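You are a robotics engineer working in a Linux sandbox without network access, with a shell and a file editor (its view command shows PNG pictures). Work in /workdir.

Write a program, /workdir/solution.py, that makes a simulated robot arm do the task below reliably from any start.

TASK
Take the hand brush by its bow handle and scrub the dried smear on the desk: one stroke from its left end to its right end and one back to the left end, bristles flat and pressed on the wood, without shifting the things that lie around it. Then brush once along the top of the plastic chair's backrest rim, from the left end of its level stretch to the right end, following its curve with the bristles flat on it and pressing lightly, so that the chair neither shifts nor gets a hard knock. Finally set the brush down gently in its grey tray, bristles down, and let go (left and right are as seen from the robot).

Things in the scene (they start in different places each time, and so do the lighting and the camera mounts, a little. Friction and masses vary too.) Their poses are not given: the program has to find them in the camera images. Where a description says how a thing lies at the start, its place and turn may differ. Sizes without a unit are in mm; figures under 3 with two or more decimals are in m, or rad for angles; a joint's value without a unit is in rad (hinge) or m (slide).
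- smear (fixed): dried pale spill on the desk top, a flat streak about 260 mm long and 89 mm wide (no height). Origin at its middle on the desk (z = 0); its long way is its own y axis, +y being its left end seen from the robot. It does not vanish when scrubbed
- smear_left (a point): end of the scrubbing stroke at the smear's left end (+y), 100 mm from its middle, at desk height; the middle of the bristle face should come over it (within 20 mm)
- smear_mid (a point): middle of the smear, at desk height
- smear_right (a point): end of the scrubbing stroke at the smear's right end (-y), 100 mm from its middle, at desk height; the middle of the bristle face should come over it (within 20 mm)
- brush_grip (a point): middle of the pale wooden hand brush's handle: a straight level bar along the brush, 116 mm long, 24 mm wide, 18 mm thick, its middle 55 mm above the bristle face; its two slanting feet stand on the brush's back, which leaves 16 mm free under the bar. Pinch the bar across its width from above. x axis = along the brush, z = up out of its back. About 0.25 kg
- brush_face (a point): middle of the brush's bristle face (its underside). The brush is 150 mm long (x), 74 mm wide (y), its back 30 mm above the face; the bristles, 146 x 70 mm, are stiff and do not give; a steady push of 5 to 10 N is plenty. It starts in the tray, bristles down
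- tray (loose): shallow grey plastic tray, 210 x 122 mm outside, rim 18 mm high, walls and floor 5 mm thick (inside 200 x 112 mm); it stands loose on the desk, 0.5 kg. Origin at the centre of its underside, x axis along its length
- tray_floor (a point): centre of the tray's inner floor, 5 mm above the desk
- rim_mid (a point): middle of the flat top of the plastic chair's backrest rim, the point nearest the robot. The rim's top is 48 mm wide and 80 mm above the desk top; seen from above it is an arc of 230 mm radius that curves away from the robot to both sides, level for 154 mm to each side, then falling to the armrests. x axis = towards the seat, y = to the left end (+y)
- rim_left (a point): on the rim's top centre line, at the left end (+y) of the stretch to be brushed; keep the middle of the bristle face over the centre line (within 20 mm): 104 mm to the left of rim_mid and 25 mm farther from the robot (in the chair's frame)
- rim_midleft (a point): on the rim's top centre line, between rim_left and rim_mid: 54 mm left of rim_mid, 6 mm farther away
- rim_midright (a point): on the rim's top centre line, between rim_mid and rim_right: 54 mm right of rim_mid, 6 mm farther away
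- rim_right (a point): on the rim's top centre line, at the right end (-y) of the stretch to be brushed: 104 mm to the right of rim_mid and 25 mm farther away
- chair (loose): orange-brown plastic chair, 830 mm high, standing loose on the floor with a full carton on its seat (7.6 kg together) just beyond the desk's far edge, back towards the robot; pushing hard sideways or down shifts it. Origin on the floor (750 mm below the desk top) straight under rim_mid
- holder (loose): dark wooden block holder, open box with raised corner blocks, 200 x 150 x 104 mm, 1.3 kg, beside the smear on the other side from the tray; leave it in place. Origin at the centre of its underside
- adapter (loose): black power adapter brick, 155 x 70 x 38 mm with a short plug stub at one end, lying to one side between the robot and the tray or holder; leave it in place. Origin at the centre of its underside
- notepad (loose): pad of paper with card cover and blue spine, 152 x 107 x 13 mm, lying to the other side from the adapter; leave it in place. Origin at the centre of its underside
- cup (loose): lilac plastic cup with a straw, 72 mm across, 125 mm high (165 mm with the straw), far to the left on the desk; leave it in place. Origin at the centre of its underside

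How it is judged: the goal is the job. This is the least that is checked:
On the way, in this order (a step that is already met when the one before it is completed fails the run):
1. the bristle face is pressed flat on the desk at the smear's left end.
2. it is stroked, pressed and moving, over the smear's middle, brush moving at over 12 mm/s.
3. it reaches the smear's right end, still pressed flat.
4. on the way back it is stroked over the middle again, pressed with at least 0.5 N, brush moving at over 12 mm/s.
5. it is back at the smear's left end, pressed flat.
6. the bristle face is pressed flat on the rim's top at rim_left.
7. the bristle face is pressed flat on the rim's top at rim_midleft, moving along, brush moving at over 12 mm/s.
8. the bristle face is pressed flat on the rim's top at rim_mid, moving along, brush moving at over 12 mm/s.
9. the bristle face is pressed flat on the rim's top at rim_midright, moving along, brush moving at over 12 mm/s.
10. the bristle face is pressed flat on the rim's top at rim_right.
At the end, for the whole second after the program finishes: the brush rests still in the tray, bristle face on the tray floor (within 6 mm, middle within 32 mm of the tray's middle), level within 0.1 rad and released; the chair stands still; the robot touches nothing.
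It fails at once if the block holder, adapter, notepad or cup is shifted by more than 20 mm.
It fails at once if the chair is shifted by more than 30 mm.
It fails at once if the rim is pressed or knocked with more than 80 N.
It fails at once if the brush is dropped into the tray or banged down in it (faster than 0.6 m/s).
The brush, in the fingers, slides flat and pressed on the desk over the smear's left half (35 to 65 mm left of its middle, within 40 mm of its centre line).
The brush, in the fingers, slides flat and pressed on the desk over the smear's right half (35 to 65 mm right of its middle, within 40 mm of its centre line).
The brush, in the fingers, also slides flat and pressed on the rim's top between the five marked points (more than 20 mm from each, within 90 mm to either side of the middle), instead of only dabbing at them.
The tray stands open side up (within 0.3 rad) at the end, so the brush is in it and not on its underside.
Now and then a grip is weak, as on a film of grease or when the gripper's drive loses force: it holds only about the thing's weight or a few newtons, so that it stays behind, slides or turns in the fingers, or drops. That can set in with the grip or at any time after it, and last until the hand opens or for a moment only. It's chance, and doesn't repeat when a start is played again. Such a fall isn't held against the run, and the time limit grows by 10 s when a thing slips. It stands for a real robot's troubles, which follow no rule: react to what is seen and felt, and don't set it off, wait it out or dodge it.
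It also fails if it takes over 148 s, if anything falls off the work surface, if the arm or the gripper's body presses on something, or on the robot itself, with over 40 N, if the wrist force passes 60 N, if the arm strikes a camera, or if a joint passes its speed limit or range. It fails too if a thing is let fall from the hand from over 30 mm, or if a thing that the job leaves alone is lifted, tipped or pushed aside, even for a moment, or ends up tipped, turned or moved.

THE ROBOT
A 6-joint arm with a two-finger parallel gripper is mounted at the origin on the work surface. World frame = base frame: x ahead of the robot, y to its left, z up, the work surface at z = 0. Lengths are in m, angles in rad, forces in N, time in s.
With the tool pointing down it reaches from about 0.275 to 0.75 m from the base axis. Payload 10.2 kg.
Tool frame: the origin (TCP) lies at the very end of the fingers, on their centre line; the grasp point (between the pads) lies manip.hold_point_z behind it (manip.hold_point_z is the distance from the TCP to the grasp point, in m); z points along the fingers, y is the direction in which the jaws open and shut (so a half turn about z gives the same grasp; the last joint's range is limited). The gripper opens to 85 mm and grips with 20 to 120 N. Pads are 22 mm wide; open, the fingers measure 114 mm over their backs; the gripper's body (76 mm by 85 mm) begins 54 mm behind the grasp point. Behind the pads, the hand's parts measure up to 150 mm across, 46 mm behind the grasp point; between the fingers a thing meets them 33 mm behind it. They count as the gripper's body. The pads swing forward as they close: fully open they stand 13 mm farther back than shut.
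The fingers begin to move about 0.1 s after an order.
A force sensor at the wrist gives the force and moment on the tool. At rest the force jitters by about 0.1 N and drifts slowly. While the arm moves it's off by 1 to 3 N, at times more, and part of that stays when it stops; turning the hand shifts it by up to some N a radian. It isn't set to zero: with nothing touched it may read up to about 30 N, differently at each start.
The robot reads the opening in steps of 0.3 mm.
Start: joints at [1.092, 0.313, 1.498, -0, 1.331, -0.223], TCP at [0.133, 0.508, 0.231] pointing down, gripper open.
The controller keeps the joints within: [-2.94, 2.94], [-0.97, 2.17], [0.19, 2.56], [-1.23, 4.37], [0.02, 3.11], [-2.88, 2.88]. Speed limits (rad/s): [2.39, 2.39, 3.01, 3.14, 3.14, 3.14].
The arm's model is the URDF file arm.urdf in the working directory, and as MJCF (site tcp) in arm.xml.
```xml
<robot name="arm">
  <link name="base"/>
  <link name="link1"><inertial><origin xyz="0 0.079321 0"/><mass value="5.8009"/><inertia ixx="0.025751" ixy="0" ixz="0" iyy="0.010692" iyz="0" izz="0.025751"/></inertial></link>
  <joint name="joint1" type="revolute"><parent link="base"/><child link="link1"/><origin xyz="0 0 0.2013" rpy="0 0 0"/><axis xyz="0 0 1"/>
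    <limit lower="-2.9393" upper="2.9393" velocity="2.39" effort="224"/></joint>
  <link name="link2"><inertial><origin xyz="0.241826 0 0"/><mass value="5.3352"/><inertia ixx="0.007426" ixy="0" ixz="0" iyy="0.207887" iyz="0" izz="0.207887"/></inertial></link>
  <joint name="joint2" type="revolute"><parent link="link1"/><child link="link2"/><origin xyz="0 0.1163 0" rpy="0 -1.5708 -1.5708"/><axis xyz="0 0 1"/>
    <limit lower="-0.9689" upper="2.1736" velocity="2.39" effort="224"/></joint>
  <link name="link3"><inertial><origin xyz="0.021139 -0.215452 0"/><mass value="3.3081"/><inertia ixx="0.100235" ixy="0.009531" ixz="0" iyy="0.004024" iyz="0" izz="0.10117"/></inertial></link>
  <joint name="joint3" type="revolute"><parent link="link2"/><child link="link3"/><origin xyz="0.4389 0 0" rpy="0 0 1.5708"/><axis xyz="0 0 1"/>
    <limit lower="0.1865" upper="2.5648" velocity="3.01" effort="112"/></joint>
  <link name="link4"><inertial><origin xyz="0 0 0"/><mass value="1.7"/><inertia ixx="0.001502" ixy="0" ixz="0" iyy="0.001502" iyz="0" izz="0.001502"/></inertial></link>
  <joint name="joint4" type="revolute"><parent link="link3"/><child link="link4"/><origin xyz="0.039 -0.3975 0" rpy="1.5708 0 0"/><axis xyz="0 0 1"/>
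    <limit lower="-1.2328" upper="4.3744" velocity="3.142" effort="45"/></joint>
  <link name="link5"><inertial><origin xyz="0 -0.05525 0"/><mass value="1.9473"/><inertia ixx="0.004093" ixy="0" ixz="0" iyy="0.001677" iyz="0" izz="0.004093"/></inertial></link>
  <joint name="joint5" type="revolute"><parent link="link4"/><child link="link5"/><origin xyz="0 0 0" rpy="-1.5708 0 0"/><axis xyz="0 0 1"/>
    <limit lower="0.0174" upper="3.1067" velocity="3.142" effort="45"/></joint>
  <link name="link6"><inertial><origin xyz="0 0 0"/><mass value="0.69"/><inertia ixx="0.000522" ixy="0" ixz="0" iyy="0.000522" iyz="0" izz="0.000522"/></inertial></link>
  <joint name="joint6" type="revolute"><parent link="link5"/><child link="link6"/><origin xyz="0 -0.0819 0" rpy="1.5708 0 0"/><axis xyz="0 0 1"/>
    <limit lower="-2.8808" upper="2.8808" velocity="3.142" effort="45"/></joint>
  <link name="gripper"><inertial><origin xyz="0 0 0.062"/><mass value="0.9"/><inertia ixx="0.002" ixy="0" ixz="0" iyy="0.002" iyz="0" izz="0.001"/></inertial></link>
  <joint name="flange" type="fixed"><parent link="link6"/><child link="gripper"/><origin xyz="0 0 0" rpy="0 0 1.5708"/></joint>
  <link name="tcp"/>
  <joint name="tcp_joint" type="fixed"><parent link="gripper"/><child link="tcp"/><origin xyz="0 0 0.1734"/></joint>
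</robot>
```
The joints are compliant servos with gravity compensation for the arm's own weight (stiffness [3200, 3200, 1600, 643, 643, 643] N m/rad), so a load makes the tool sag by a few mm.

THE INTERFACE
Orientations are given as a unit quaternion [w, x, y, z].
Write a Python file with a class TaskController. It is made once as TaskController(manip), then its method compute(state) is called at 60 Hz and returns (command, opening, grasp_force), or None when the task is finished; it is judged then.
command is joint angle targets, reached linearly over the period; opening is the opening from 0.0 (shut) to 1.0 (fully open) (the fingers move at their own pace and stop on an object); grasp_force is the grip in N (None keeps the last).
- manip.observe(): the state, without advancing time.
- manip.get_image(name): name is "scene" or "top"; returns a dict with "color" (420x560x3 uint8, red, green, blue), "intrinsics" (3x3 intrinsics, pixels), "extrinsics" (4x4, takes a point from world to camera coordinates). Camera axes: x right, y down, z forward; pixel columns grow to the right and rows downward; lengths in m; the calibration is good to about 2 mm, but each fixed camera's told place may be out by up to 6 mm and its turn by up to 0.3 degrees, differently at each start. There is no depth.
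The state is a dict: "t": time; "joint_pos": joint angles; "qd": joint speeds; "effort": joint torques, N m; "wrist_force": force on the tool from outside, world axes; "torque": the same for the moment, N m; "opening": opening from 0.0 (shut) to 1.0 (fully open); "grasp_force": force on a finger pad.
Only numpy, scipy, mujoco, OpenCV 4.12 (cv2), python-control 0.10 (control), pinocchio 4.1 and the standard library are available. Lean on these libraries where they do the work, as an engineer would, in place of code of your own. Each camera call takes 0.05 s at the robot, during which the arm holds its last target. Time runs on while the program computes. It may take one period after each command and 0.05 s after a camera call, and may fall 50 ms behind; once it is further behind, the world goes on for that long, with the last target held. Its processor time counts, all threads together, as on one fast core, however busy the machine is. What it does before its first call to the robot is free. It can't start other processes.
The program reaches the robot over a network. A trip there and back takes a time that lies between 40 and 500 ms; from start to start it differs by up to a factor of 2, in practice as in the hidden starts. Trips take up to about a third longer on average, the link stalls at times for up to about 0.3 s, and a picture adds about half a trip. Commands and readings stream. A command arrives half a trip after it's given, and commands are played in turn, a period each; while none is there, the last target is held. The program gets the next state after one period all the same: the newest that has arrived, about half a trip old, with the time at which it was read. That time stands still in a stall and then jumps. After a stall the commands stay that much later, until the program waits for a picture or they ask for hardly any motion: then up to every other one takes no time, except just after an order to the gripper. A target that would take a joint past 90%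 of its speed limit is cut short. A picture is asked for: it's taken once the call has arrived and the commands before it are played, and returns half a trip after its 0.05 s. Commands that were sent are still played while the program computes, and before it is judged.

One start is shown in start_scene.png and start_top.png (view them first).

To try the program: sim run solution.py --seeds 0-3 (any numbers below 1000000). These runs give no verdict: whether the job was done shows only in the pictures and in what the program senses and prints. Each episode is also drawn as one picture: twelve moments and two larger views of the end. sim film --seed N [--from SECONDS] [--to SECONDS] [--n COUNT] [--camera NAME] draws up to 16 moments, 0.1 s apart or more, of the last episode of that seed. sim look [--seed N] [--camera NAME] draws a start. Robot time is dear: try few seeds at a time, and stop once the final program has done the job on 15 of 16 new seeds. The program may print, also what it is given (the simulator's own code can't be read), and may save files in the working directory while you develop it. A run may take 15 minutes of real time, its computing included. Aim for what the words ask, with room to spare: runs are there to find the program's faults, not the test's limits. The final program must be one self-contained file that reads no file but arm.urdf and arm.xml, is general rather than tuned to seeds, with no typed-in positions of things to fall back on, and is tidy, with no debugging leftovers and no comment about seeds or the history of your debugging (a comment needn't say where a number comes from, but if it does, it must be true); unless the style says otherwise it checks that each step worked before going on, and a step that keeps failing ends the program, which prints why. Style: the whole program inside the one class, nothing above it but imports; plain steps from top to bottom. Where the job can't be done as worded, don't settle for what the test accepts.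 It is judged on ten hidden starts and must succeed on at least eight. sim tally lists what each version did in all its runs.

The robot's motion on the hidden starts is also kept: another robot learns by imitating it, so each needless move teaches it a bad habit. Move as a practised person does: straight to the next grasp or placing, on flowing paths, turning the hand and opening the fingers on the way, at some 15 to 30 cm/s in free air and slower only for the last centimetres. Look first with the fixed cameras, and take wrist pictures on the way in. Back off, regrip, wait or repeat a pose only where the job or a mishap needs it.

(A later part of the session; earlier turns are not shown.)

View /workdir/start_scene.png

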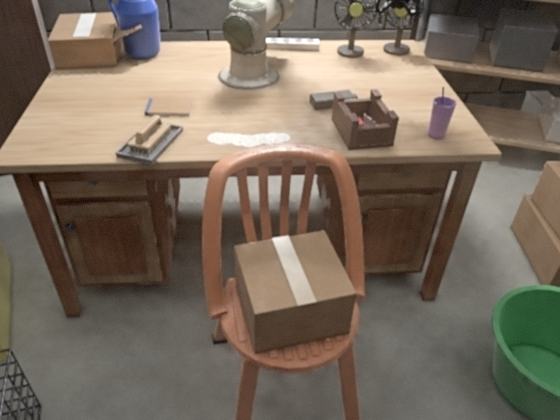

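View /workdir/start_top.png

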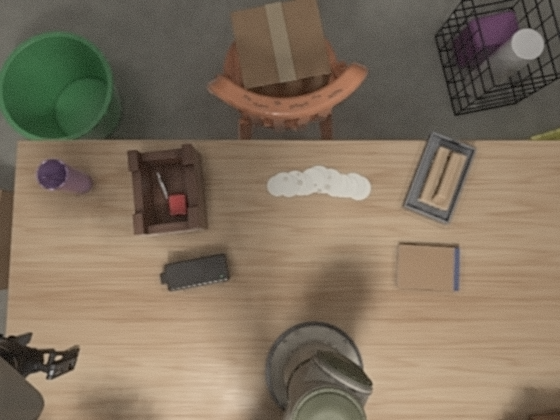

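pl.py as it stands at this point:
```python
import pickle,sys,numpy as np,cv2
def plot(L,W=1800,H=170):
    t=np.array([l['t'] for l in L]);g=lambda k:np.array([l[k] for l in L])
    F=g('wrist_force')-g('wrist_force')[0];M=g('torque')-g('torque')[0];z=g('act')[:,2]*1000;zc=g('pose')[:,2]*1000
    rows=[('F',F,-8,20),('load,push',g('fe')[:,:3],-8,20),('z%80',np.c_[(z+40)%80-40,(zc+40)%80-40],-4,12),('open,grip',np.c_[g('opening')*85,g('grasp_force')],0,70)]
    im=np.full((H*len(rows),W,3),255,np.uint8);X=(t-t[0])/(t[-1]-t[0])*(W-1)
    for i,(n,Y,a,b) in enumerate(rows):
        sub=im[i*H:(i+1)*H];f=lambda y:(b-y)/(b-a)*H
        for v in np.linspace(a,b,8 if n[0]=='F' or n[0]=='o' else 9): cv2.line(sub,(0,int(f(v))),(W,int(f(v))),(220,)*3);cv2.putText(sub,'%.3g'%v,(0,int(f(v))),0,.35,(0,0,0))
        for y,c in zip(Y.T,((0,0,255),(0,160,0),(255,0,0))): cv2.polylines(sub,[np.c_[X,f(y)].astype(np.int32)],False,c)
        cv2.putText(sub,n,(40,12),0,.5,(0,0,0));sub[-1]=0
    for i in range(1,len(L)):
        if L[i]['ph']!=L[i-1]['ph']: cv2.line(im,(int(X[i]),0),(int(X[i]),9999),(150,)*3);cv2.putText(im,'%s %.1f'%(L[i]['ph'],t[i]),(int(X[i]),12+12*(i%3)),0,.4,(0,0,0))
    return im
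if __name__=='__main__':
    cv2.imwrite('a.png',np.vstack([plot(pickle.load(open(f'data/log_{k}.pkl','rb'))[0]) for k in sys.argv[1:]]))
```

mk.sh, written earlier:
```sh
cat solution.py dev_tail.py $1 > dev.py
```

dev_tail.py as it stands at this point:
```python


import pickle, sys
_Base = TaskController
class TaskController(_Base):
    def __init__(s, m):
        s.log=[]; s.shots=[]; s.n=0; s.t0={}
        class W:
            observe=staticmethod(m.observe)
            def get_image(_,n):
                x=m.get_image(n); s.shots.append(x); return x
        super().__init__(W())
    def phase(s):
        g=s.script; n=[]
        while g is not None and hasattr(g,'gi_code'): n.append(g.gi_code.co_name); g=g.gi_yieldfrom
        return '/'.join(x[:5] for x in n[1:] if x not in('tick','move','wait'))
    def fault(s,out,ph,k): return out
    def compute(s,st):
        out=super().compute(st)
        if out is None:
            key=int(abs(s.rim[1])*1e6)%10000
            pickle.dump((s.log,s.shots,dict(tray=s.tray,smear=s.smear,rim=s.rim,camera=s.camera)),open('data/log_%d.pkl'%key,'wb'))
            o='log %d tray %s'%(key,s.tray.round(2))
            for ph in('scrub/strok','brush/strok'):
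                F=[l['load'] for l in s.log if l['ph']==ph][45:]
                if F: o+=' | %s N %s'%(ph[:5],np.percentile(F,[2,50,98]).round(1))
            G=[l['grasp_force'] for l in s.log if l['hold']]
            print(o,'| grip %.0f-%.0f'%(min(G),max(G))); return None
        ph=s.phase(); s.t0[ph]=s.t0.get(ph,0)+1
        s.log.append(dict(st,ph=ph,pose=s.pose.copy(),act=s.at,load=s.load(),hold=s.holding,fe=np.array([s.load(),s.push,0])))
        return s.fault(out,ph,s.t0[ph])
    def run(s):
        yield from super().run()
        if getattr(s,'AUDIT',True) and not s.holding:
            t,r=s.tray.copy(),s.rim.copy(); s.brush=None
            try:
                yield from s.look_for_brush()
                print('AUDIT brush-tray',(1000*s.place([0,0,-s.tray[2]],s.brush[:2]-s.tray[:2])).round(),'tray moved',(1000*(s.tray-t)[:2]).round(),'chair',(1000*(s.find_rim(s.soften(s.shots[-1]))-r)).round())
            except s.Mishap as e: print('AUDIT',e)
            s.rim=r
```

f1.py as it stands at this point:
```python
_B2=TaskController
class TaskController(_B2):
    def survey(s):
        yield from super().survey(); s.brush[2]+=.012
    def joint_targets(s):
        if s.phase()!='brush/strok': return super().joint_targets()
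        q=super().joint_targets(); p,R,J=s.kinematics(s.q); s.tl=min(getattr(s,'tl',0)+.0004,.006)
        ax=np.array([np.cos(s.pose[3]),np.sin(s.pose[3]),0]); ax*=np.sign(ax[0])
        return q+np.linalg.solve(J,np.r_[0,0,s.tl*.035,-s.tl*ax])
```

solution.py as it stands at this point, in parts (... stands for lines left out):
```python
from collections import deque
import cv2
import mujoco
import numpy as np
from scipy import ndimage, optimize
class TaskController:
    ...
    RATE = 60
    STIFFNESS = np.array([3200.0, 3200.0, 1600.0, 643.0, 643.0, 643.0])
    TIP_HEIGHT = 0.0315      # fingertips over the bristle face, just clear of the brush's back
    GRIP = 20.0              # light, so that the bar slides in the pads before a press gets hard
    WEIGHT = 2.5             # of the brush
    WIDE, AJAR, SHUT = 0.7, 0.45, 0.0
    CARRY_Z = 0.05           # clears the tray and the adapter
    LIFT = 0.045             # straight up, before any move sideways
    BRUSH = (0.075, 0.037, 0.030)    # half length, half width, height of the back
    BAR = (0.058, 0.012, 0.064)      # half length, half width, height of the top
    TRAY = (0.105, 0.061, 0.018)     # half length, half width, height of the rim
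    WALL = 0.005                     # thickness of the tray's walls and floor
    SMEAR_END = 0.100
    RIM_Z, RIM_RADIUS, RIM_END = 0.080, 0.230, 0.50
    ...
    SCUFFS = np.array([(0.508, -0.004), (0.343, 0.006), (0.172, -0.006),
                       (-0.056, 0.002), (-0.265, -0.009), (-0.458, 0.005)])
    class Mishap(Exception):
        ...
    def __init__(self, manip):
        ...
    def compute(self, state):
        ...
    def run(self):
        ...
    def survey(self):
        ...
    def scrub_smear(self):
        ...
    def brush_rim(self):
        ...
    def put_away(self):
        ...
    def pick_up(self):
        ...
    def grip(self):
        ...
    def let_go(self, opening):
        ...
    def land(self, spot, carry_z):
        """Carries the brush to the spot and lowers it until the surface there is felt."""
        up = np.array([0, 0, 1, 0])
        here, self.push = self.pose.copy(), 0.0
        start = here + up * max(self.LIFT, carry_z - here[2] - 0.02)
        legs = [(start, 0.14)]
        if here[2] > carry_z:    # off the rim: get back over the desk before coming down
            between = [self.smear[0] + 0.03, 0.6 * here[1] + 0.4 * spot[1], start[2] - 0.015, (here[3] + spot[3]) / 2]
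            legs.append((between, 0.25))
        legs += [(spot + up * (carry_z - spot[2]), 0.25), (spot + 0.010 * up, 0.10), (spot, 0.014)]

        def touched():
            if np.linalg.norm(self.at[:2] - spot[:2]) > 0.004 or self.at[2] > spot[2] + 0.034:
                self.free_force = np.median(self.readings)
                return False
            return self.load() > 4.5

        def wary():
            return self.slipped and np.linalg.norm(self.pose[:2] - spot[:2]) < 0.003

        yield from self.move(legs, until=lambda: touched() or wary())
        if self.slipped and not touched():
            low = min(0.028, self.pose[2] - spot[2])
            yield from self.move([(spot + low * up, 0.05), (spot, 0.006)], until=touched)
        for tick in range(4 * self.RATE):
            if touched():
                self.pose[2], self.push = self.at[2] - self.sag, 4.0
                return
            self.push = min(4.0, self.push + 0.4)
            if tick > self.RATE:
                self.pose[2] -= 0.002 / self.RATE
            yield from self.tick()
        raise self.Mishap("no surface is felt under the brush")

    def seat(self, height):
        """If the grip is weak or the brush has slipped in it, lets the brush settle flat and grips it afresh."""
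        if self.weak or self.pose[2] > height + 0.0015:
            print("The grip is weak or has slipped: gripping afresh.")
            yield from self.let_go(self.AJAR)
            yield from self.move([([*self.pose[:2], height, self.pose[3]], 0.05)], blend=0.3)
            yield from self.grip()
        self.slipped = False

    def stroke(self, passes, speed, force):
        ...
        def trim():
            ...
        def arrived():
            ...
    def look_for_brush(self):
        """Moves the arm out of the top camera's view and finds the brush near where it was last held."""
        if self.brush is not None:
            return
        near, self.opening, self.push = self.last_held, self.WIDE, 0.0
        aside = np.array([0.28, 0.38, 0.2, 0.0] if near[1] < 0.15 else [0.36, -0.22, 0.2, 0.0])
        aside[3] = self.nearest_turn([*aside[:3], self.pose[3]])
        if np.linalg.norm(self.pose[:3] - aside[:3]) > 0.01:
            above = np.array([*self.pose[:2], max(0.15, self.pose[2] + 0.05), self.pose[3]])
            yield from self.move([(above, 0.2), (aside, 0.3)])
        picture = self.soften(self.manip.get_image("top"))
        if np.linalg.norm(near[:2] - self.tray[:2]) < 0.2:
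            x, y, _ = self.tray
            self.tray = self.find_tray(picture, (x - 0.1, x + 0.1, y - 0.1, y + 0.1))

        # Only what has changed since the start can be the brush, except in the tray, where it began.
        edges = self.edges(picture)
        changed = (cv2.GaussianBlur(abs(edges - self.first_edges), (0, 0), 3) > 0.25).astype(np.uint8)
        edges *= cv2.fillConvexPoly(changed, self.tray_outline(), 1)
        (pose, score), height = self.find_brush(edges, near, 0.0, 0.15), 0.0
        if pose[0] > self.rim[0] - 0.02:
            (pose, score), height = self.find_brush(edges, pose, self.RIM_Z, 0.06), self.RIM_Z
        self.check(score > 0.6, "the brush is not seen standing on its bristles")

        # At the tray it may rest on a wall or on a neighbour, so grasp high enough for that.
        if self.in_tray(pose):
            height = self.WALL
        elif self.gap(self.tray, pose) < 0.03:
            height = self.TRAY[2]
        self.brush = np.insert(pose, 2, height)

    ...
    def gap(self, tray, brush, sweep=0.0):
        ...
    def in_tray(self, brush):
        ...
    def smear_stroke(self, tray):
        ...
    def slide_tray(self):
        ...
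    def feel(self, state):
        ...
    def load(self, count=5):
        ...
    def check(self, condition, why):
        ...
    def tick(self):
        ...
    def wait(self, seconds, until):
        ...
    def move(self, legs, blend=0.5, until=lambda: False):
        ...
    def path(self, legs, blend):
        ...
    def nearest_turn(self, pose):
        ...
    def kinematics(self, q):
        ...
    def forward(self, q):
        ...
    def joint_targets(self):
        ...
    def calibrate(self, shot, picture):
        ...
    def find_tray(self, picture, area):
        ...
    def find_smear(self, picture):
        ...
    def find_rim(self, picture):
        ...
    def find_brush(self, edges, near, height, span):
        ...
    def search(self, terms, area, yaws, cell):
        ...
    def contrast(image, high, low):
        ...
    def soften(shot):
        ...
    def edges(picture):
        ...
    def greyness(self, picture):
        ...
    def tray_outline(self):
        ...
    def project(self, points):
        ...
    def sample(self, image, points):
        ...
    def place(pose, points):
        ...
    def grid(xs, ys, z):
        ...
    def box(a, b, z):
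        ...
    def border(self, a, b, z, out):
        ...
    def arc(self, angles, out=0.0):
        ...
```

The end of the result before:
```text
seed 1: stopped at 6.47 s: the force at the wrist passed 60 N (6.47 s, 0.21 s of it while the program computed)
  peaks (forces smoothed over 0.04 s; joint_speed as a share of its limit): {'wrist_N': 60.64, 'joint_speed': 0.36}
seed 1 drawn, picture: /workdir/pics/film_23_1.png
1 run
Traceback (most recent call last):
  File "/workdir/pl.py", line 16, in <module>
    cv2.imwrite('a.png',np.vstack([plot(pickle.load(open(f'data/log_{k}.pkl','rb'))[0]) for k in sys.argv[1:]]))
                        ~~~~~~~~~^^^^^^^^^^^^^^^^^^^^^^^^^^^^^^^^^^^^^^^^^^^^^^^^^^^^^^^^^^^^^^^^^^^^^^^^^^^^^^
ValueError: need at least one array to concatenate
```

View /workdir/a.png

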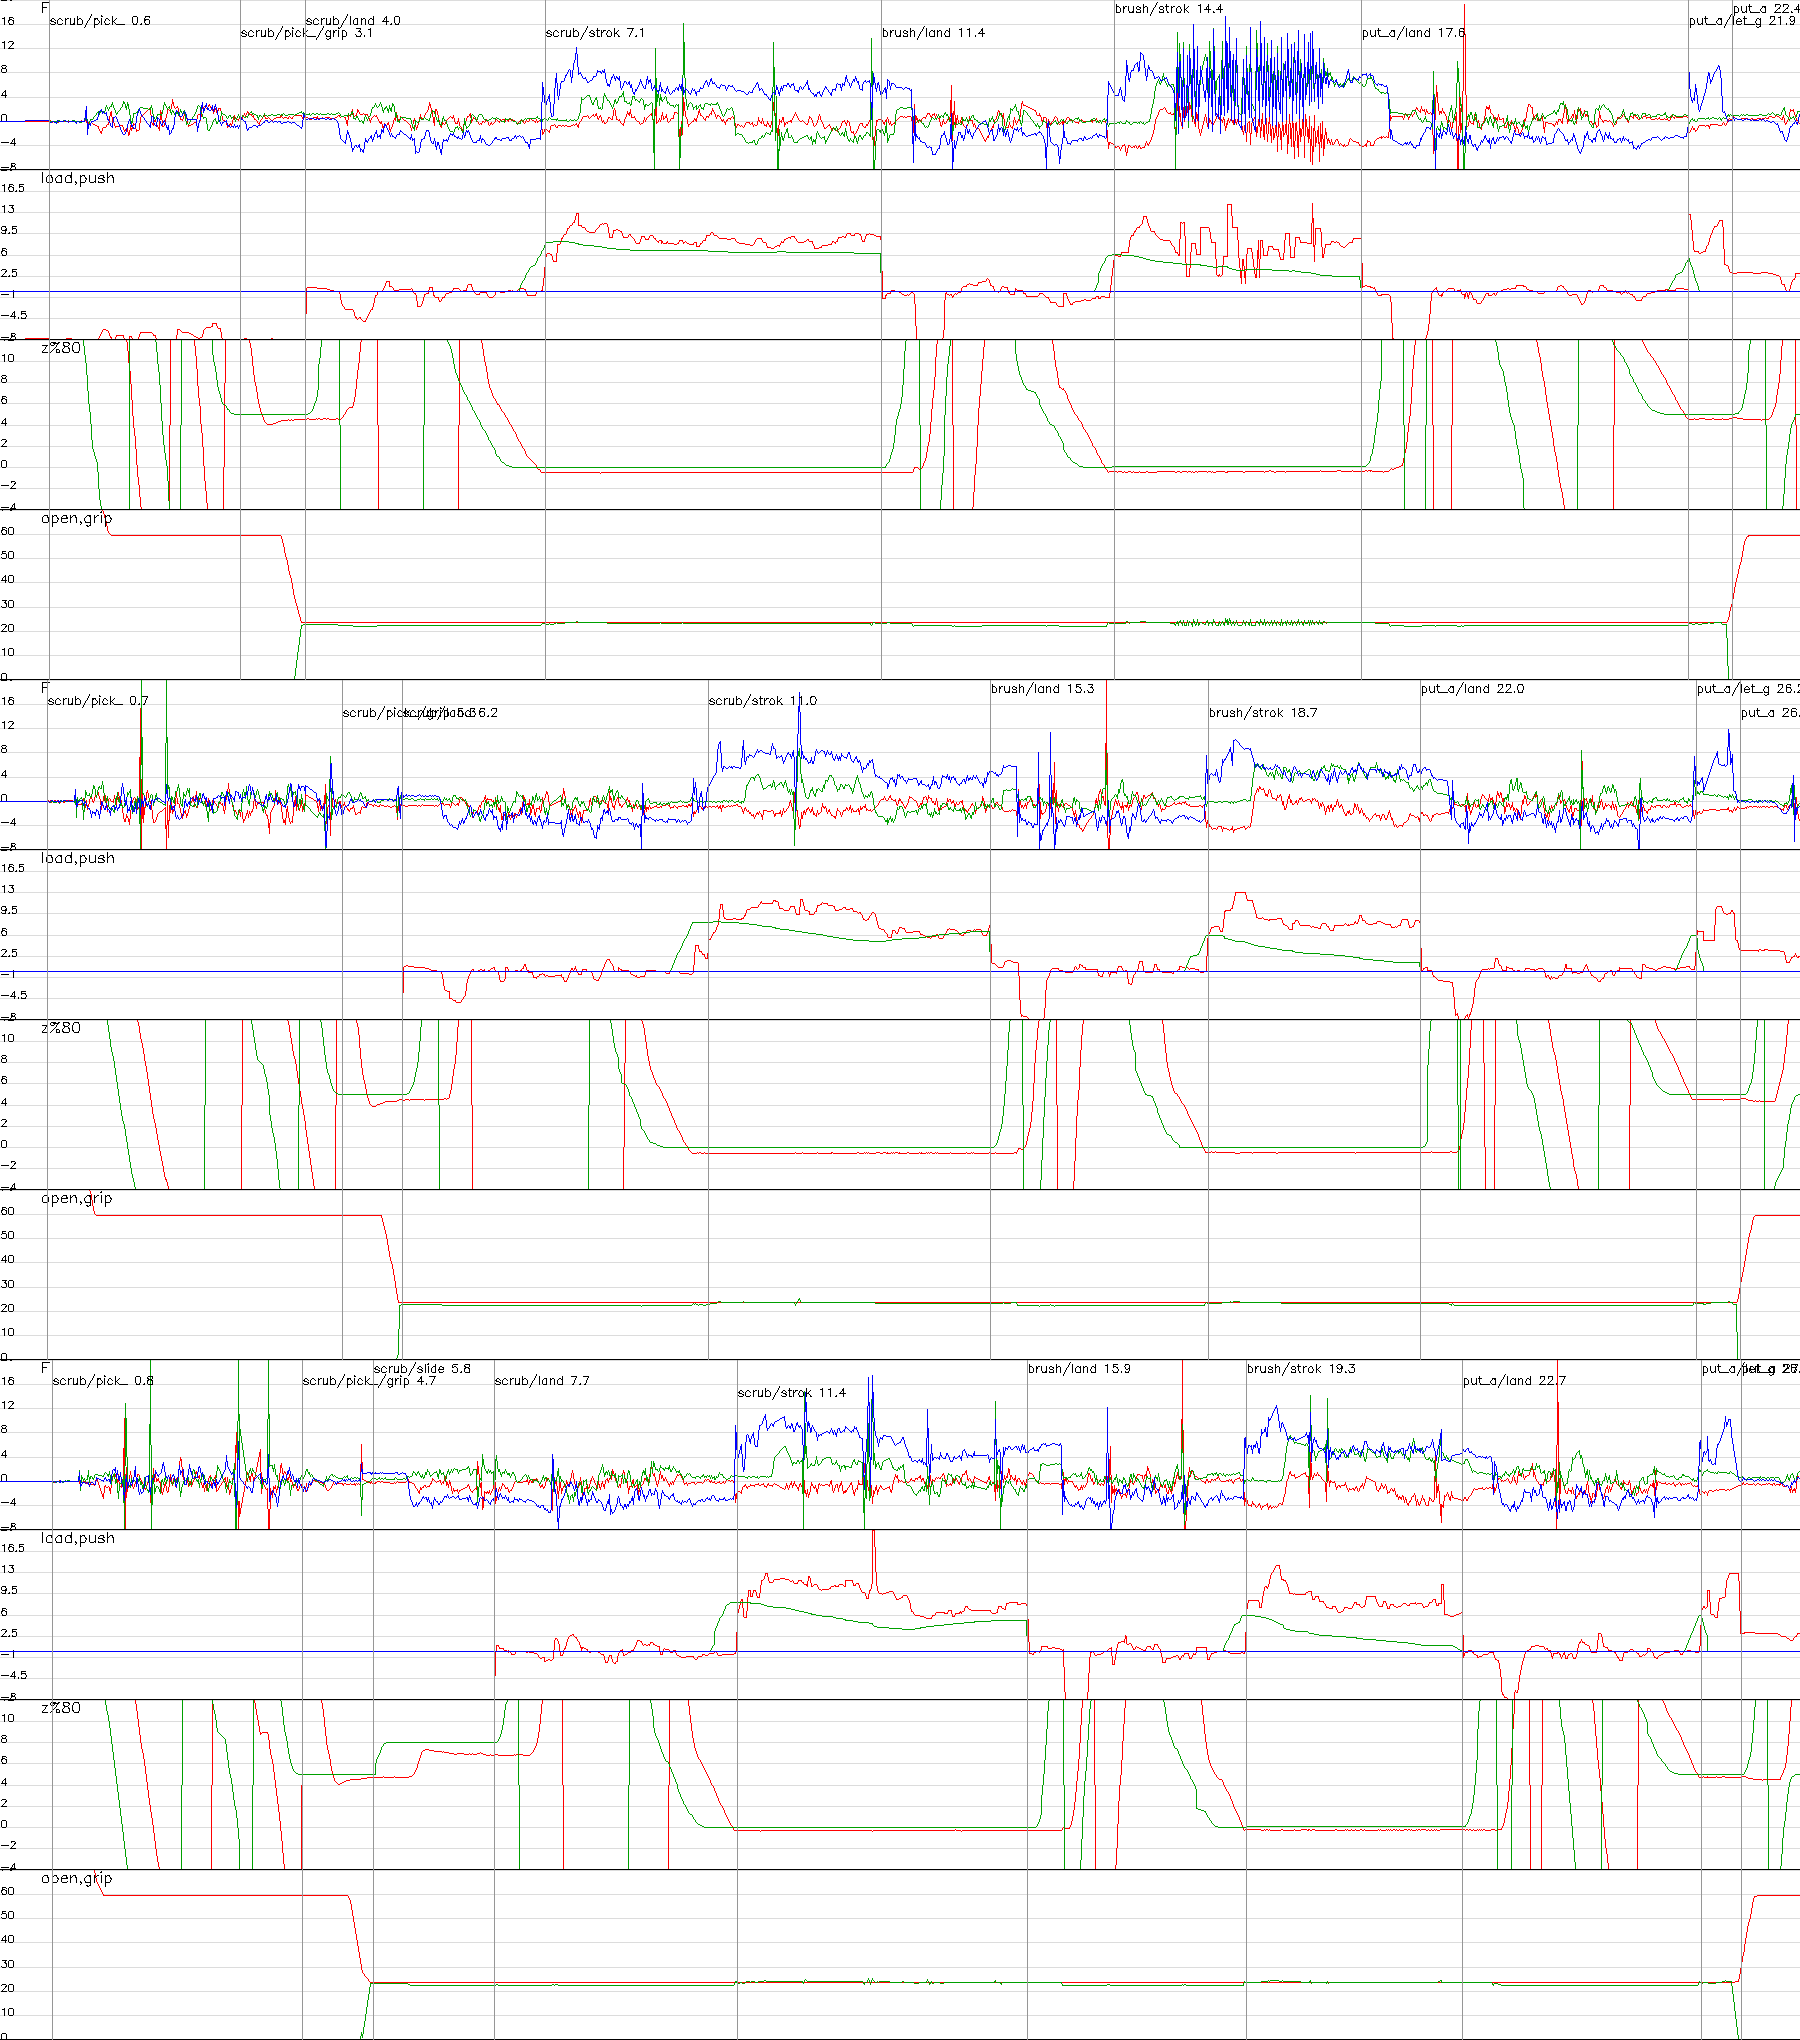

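```bash
cd /workdir; sed -i 's/    GRIP = 20.0 .*/    GRIP = 40.0/' solution.py
python - <<'E'
s=open('dev_tail.py').read()
s=s.replace("        ph=s.phase();","""        g=st['grasp_force']
        if s.holding and abs(g-getattr(s,'gl',g))>3.5: print('  pad %.2f %s %.1f->%.1f w=%.1f z=%.1f'%(st['t'],s.phase(),s.gl,g,s.width*1000,s.at[2]*1000)); s.gl=g
        if not s.holding: s.gl=g
        ph=s.phase();""")
open('dev_tail.py','w').write(s)
s=open('f1.py').read().replace("; s.brush[2]+=.012","")
open('f1.py','w').write(s)
E
sh mk.sh f1.py; sim run dev.py --seeds 1 | tee o.txt; sh mk.sh;  sim run dev.py --seeds 3-6 | tee -a o.txt;  python pl.py $(grep -o 'log [0-9]*' o.txt | cut -c5- | head -3)
```

View /workdir/a.png

```text
seed 1: ran (28.9 s, 0.38 s of it while the program computed)
  peaks (forces smoothed over 0.04 s; joint_speed as a share of its limit): {'wrist_N': 13.51, 'joint_speed': 0.36}
  printed:
    Done: the brush is back in its tray.
    AUDIT brush-tray [-0.  1.] tray moved [0. 0.] chair [ 1. -0. -0.]
    log 786 tray [0.45 0.3  0.51] | grip 40-42
seed 1 drawn, picture: /workdir/pics/film_24_1.png
1 run
seed 3: ran (29.17 s, 0.4 s of it while the program computed)
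  peaks (forces smoothed over 0.04 s; joint_speed as a share of its limit): {'wrist_N': 16.98, 'joint_speed': 0.35}
  printed:
    Done: the brush is back in its tray.
    AUDIT brush-tray [ 2. -1.] tray moved [0. 0.] chair [0. 0. 1.]
    log 5639 tray [0.38 0.43 1.27] | grip 40-42
seed 4: ran (31.91 s, 0.44 s of it while the program computed)
  peaks (forces smoothed over 0.04 s; joint_speed as a share of its limit): {'wrist_N': 15.93, 'joint_speed': 0.38}
  printed:
    Done: the brush is back in its tray.
    AUDIT brush-tray [-2.  0.] tray moved [-0. -1.] chair [ 0.  1. -3.]
    log 8217 tray [ 0.5  -0.36  2.64] | grip 40-43
seed 5: ran (38.39 s, 0.42 s of it while the program computed)
  peaks (forces smoothed over 0.04 s; joint_speed as a share of its limit): {'wrist_N': 14.18, 'joint_speed': 0.36}
  printed:
      pad 3.88 run/scrub/land 39.9->21.0 w=23.5 z=4.7
      pad 3.94 run/scrub/land 21.0->9.0 w=23.8 z=4.7
      pad 4.45 run/scrub/land 9.0->5.2 w=23.8 z=17.4
      pad 4.62 run/scrub/land 5.2->0.0 w=20.5 z=39.5
    scrub_smear: the brush has slipped out of the fingers
    Done: the brush is back in its tray.
    AUDIT brush-tray [-0.  3.] tray moved [0. 0.] chair [ 0.  1. -7.]
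    log 9797 tray [0.36 0.4  2.72] | grip 0-42
seed 6: ran (32.97 s, 0.41 s of it while the program computed)
  peaks (forces smoothed over 0.04 s; joint_speed as a share of its limit): {'wrist_N': 13.26, 'joint_speed': 0.38}
  printed:
    Done: the brush is back in its tray.
    AUDIT brush-tray [-2. -1.] tray moved [-0.  0.] chair [ 0. -0.  2.]
    log 9900 tray [ 0.41 -0.34  1.66] | grip 40-43
seed 3 drawn, picture: /workdir/pics/film_28_3.png
seed 4 drawn, picture: /workdir/pics/film_28_4.png
seed 5 drawn, picture: /workdir/pics/film_28_5.png
seed 6 drawn, picture: /workdir/pics/film_28_6.png
4 run
```

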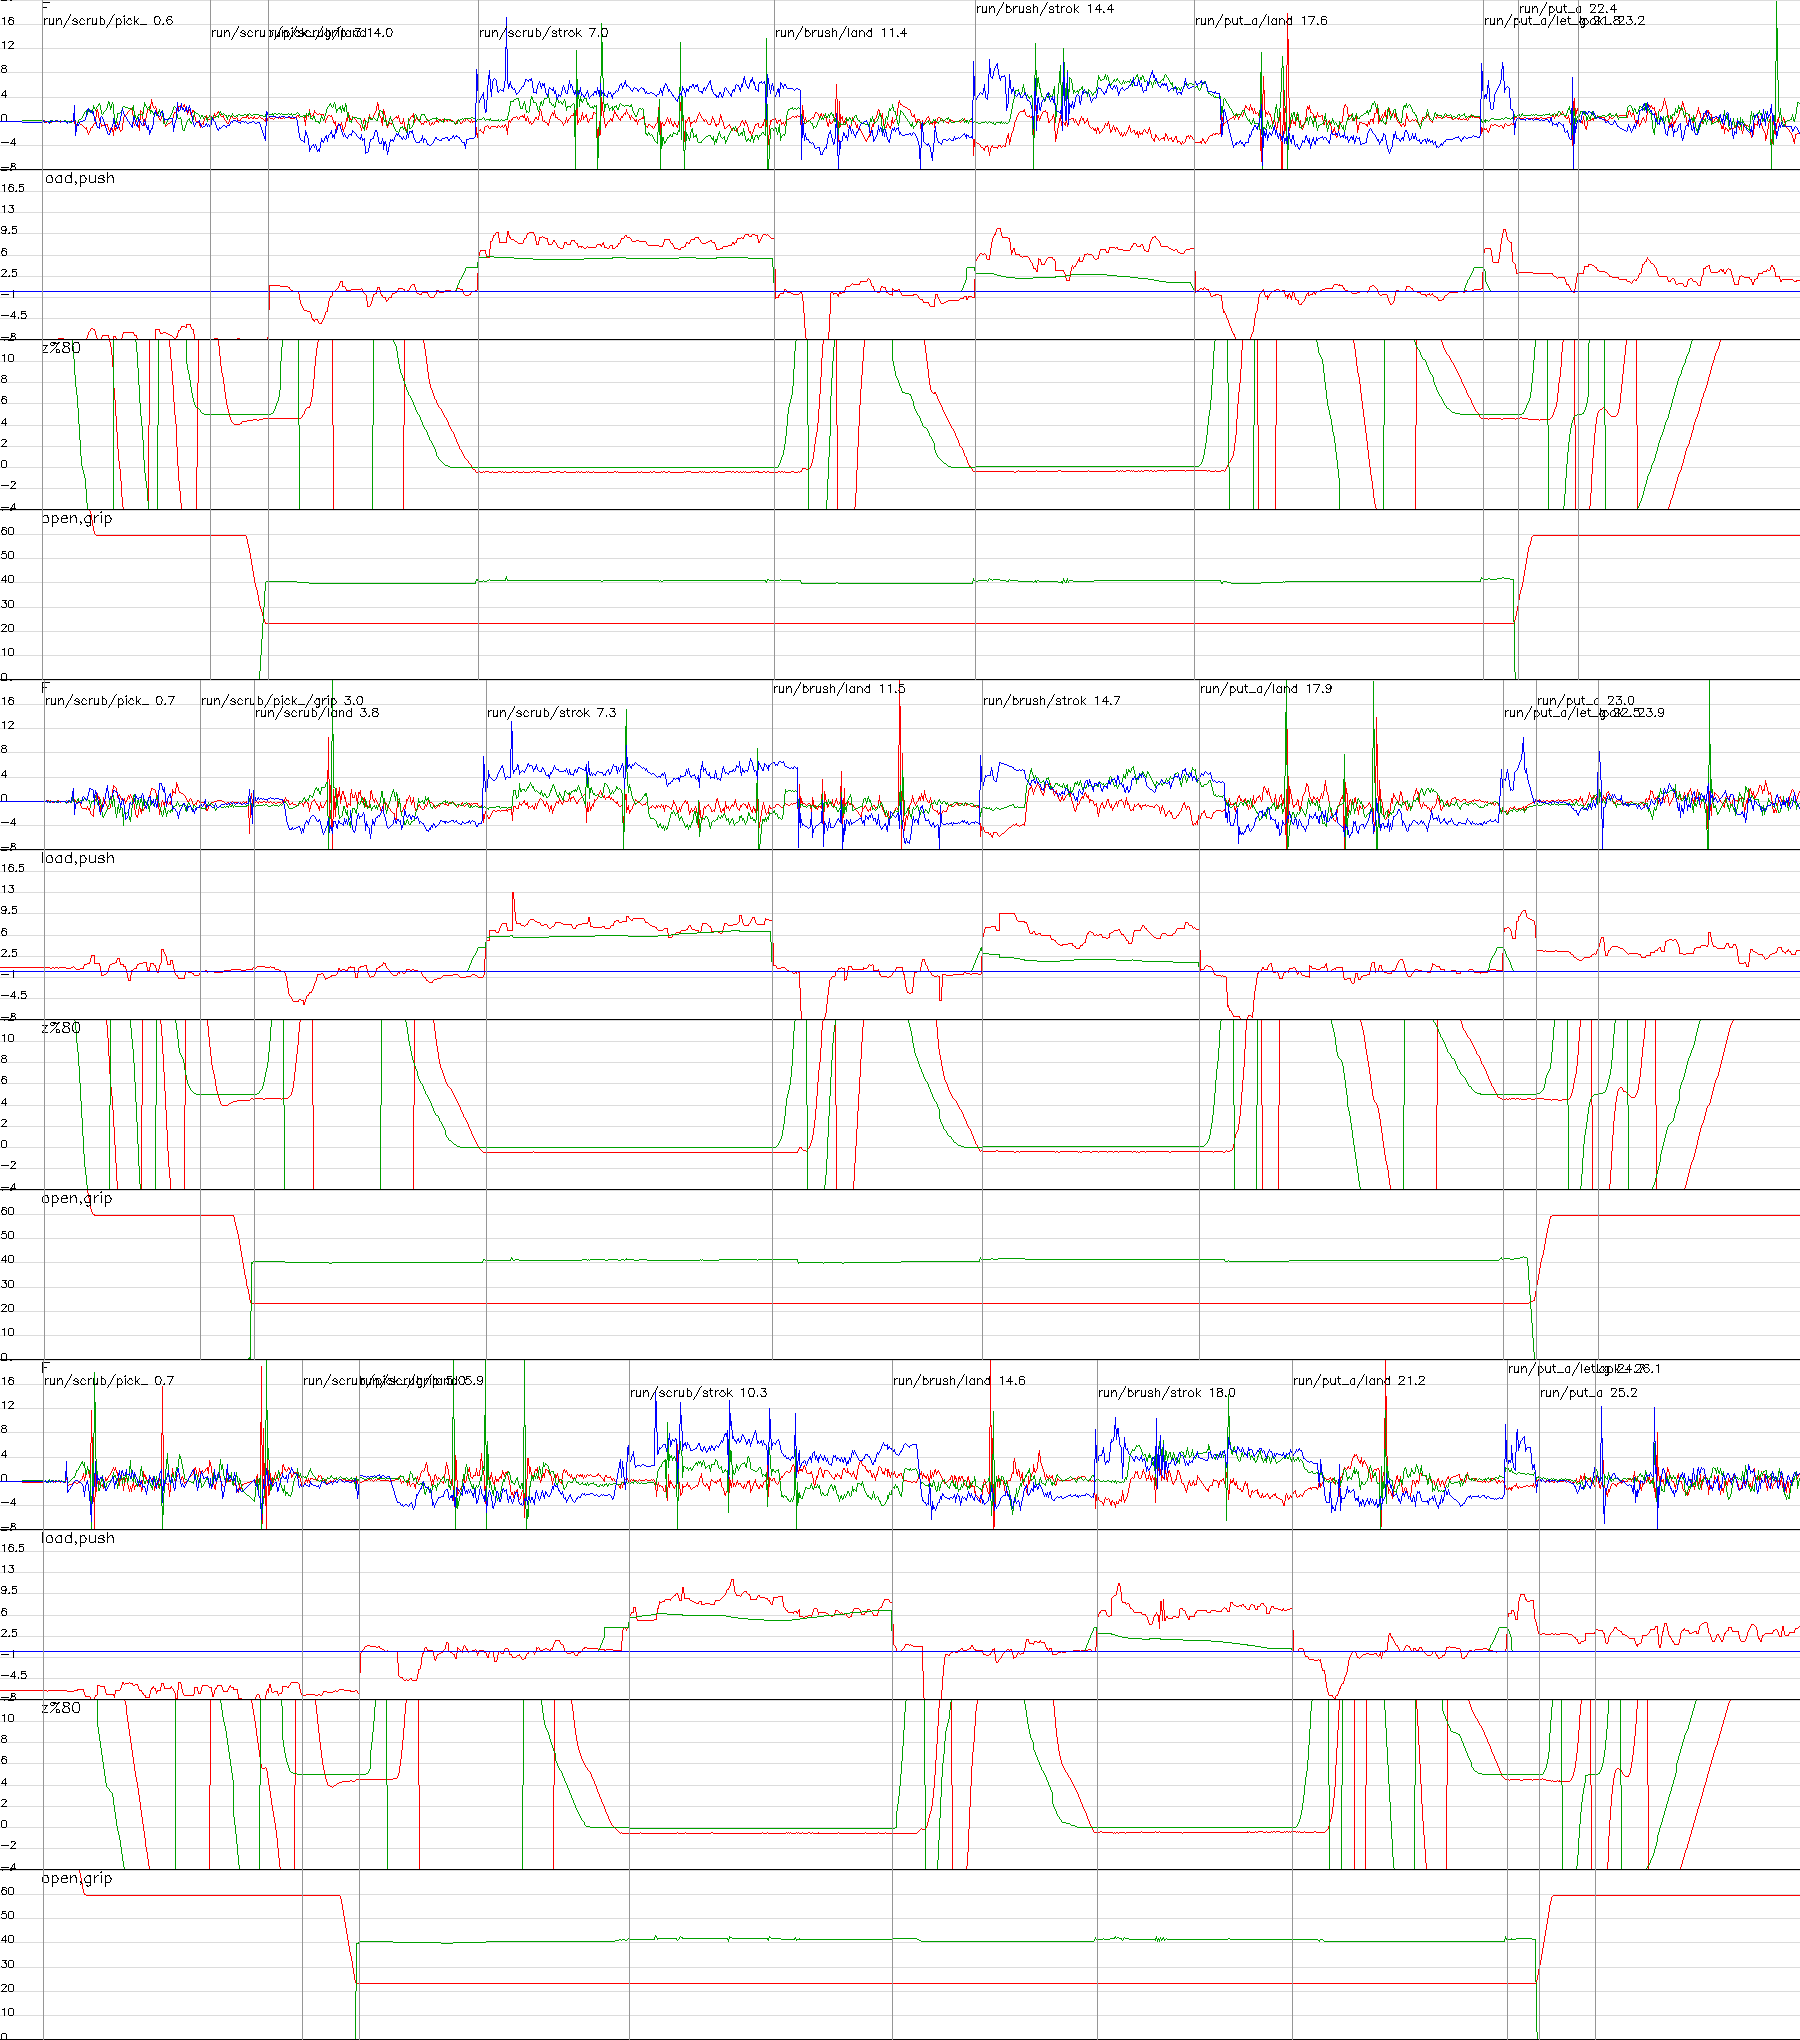

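```bash
cd /workdir; cat > ed.py <<'E'
s=open('solution.py').read()
def rep(a,b):
    global s
    assert s.count(a)==1,a
    s=s.replace(a,b)
def between(a,b,new):
    global s
    i=s.index(a);j=s.index(b,i);s=s[:i]+new+s[j:]
def save(): open('solution.py','w').write(s)
E
python - <<'E'
from ed import *
between("        def wary","        for tick in",'''        def too_weak_to_lift():
            return self.weak and np.linalg.norm(self.pose[:3] - here[:3]) < 0.008

        def wary():
            return self.slipped and np.linalg.norm(self.pose[:2] - spot[:2]) < 0.003

        yield from self.move(legs, until=lambda: too_weak_to_lift() or wary() or touched())
        if too_weak_to_lift():
            yield from self.seat(here[2])
            raise self.Mishap("the grip gave way at the start of the lift")
        if self.slipped and not touched():
            # The brush may touch down early, and the news of it comes late: creep down.
            low = min(0.028, self.pose[2] - spot[2])
            yield from self.move([(spot + low * up, 0.05), (spot, 0.004)], until=touched)
''')
rep("if self.weak or self.pose[2] > height + 0.0015:","if self.weak or abs(self.pose[2] - height) > 0.0015:")
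between("        (pose, score), height = self.find_brush(edges, near, 0.0","        self.check(score > 0.6",'''        (pose, score), height = self.find_brush(edges, near, 0.0, 0.15), 0.0
        on_rim, rim_score = self.find_brush(edges, near, self.RIM_Z, 0.15)
        off_line = np.linalg.norm(on_rim[:2] - self.place(self.rim, [self.RIM_RADIUS, 0])) - self.RIM_RADIUS
        if abs(off_line) < 0.025 and rim_score > score:
            pose, score, height = on_rim, rim_score, self.RIM_Z
''')
save()
s=open('dev_tail.py').read().replace("not in('tick',","not in('run','tick',")
s=s.replace("    def fault(","""    def find_brush(s,e,n,h,sp):
        r=super().find_brush(e,n,h,sp)
        if sp>.1 and not getattr(s,'aud',0): print('  find',h,r[0].round(3),round(r[1],2),'near',n.round(3))
        return r
    def fault(""").replace("s.brush=None\n","s.brush=None; s.aud=1\n")
open('dev_tail.py','w').write(s)
E
mkf(){ cat > f.py <<E
_B2=TaskController
class TaskController(_B2):
    def fault(s,out,ph,k):
        for p,a,b in $1:
            if ph==p and a<=k<b: return out[0],.31,out[2]
        return out
E
sh mk.sh f.py; }
mkf "[('scrub/land',60,85),('put_a/land',10,50)]"; sim run dev.py --seeds 7
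mkf "[('brush/land',48,70),('put_a/land',110,135)]"; sim run dev.py --seeds 8
```

```text
seed 7: ran (48.99 s, 0.4 s of it while the program computed)
  peaks (forces smoothed over 0.04 s; joint_speed as a share of its limit): {'wrist_N': 14.69, 'joint_speed': 0.49}
  printed:
      pad 5.26 scrub/land 40.1->6.9 w=23.8 z=49.4
      pad 5.28 scrub/land 6.9->0.0 w=25.5 z=49.4
    scrub_smear: the brush has slipped out of the fingers
      find 0.0 [0.408 0.183 1.274] 0.84 near [0.414 0.135 0.05  0.784]
      find 0.08 [0.401 0.177 1.264] 0.73 near [0.414 0.135 0.05  0.784]
    The grip is weak or has slipped: gripping afresh.
      pad 19.25 scrub/strok 38.9->43.0 w=23.5 z=-0.3
      pad 19.72 scrub/strok 43.0->39.0 w=23.5 z=-0.2
      pad 30.34 put_a/land 39.0->0.0 w=24.9 z=84.8
    put_away: the brush has slipped out of the fingers
      find 0.0 [ 0.701 -0.106  0.369] 0.82 near [ 0.594 -0.024  0.118  0.779]
      find 0.08 [ 0.66  -0.091  0.372] 1.1 near [ 0.594 -0.024  0.118  0.779]
      pad 41.83 put_a/land 40.1->32.6 w=23.5 z=6.2
      pad 41.85 put_a/land 32.6->24.8 w=23.5 z=6.0
      pad 41.90 put_a/land 24.8->18.3 w=23.5 z=5.4
      pad 42.37 put_a/land 18.3->40.3 w=23.5 z=4.5
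    Done: the brush is back in its tray.
    AUDIT brush-tray [1. 1.] tray moved [1. 0.] chair [0. 0. 1.]
    log 7195 tray [0.37 0.32 2.08] | scrub N [ 5.5  8.  11.2] | brush N [4.7 6.5 8.1] | grip 0-43
seed 7 drawn, picture: /workdir/pics/film_29_7.png
1 run
seed 8: ran (53.01 s, 0.62 s of it while the program computed)
  peaks (forces smoothed over 0.04 s; joint_speed as a share of its limit): {'wrist_N': 15.06, 'joint_speed': 0.43}
  printed:
      pad 16.27 brush/land 40.5->0.0 w=26.3 z=96.4
    brush_rim: the brush has slipped out of the fingers
      find 0.0 [0.49  0.102 2.95 ] 1.12 near [ 0.57   0.128  0.105 -0.261]
      find 0.08 [0.469 0.1   2.962] 0.57 near [ 0.57   0.128  0.105 -0.261]
      pad 32.30 put_a/land 40.2->5.8 w=23.8 z=110.2
      pad 32.32 put_a/land 5.8->0.0 w=25.5 z=109.9
    put_away: the brush has slipped out of the fingers
      find 0.0 [ 0.427 -0.224  1.754] 1.39 near [ 0.482 -0.248  0.097  1.402]
      find 0.08 [ 0.414 -0.191  1.719] 0.66 near [ 0.482 -0.248  0.097  1.402]
      pad 42.28 put_a/land 39.7->35.9 w=23.0 z=59.6
      find 0.0 [ 0.455 -0.381  3.093] 1.1 near [ 0.453 -0.378  0.026 -0.058]
      find 0.08 [ 0.447 -0.341 -0.051] 1.06 near [ 0.453 -0.378  0.026 -0.058]
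    Done: the brush is back in its tray.
    AUDIT brush-tray [ 1. -1.] tray moved [0. 0.] chair [-0. -0. -1.]
    log 3762 tray [ 0.45 -0.38 -0.07] | scrub N [6.3 7.7 8.8] | brush N [4.8 6.  7.5] | grip 0-42
seed 8 drawn, picture: /workdir/pics/film_30_8.png
1 run
```

```bash
cd /workdir; sim film --seed 8 --from 31 --to 53 --n 16; python - <<'E'
import pickle,cv2,numpy as np
I=[]
for k in (7195,3762):
    L,S,r=pickle.load(open(f'data/log_{k}.pkl','rb')); I+=[x['color'] for x in S[1:4]]
cv2.imwrite('b.png',np.vstack([np.hstack(I[:3]),np.hstack(I[3:])])[:,:,::-1])
E
ls -t pics | head -1; cp pics/$(ls -t pics | head -1) a.png
```

View /workdir/a.png

View /workdir/b.png

```text
picture: /workdir/pics/part_0_8.png
part_0_8.png
```

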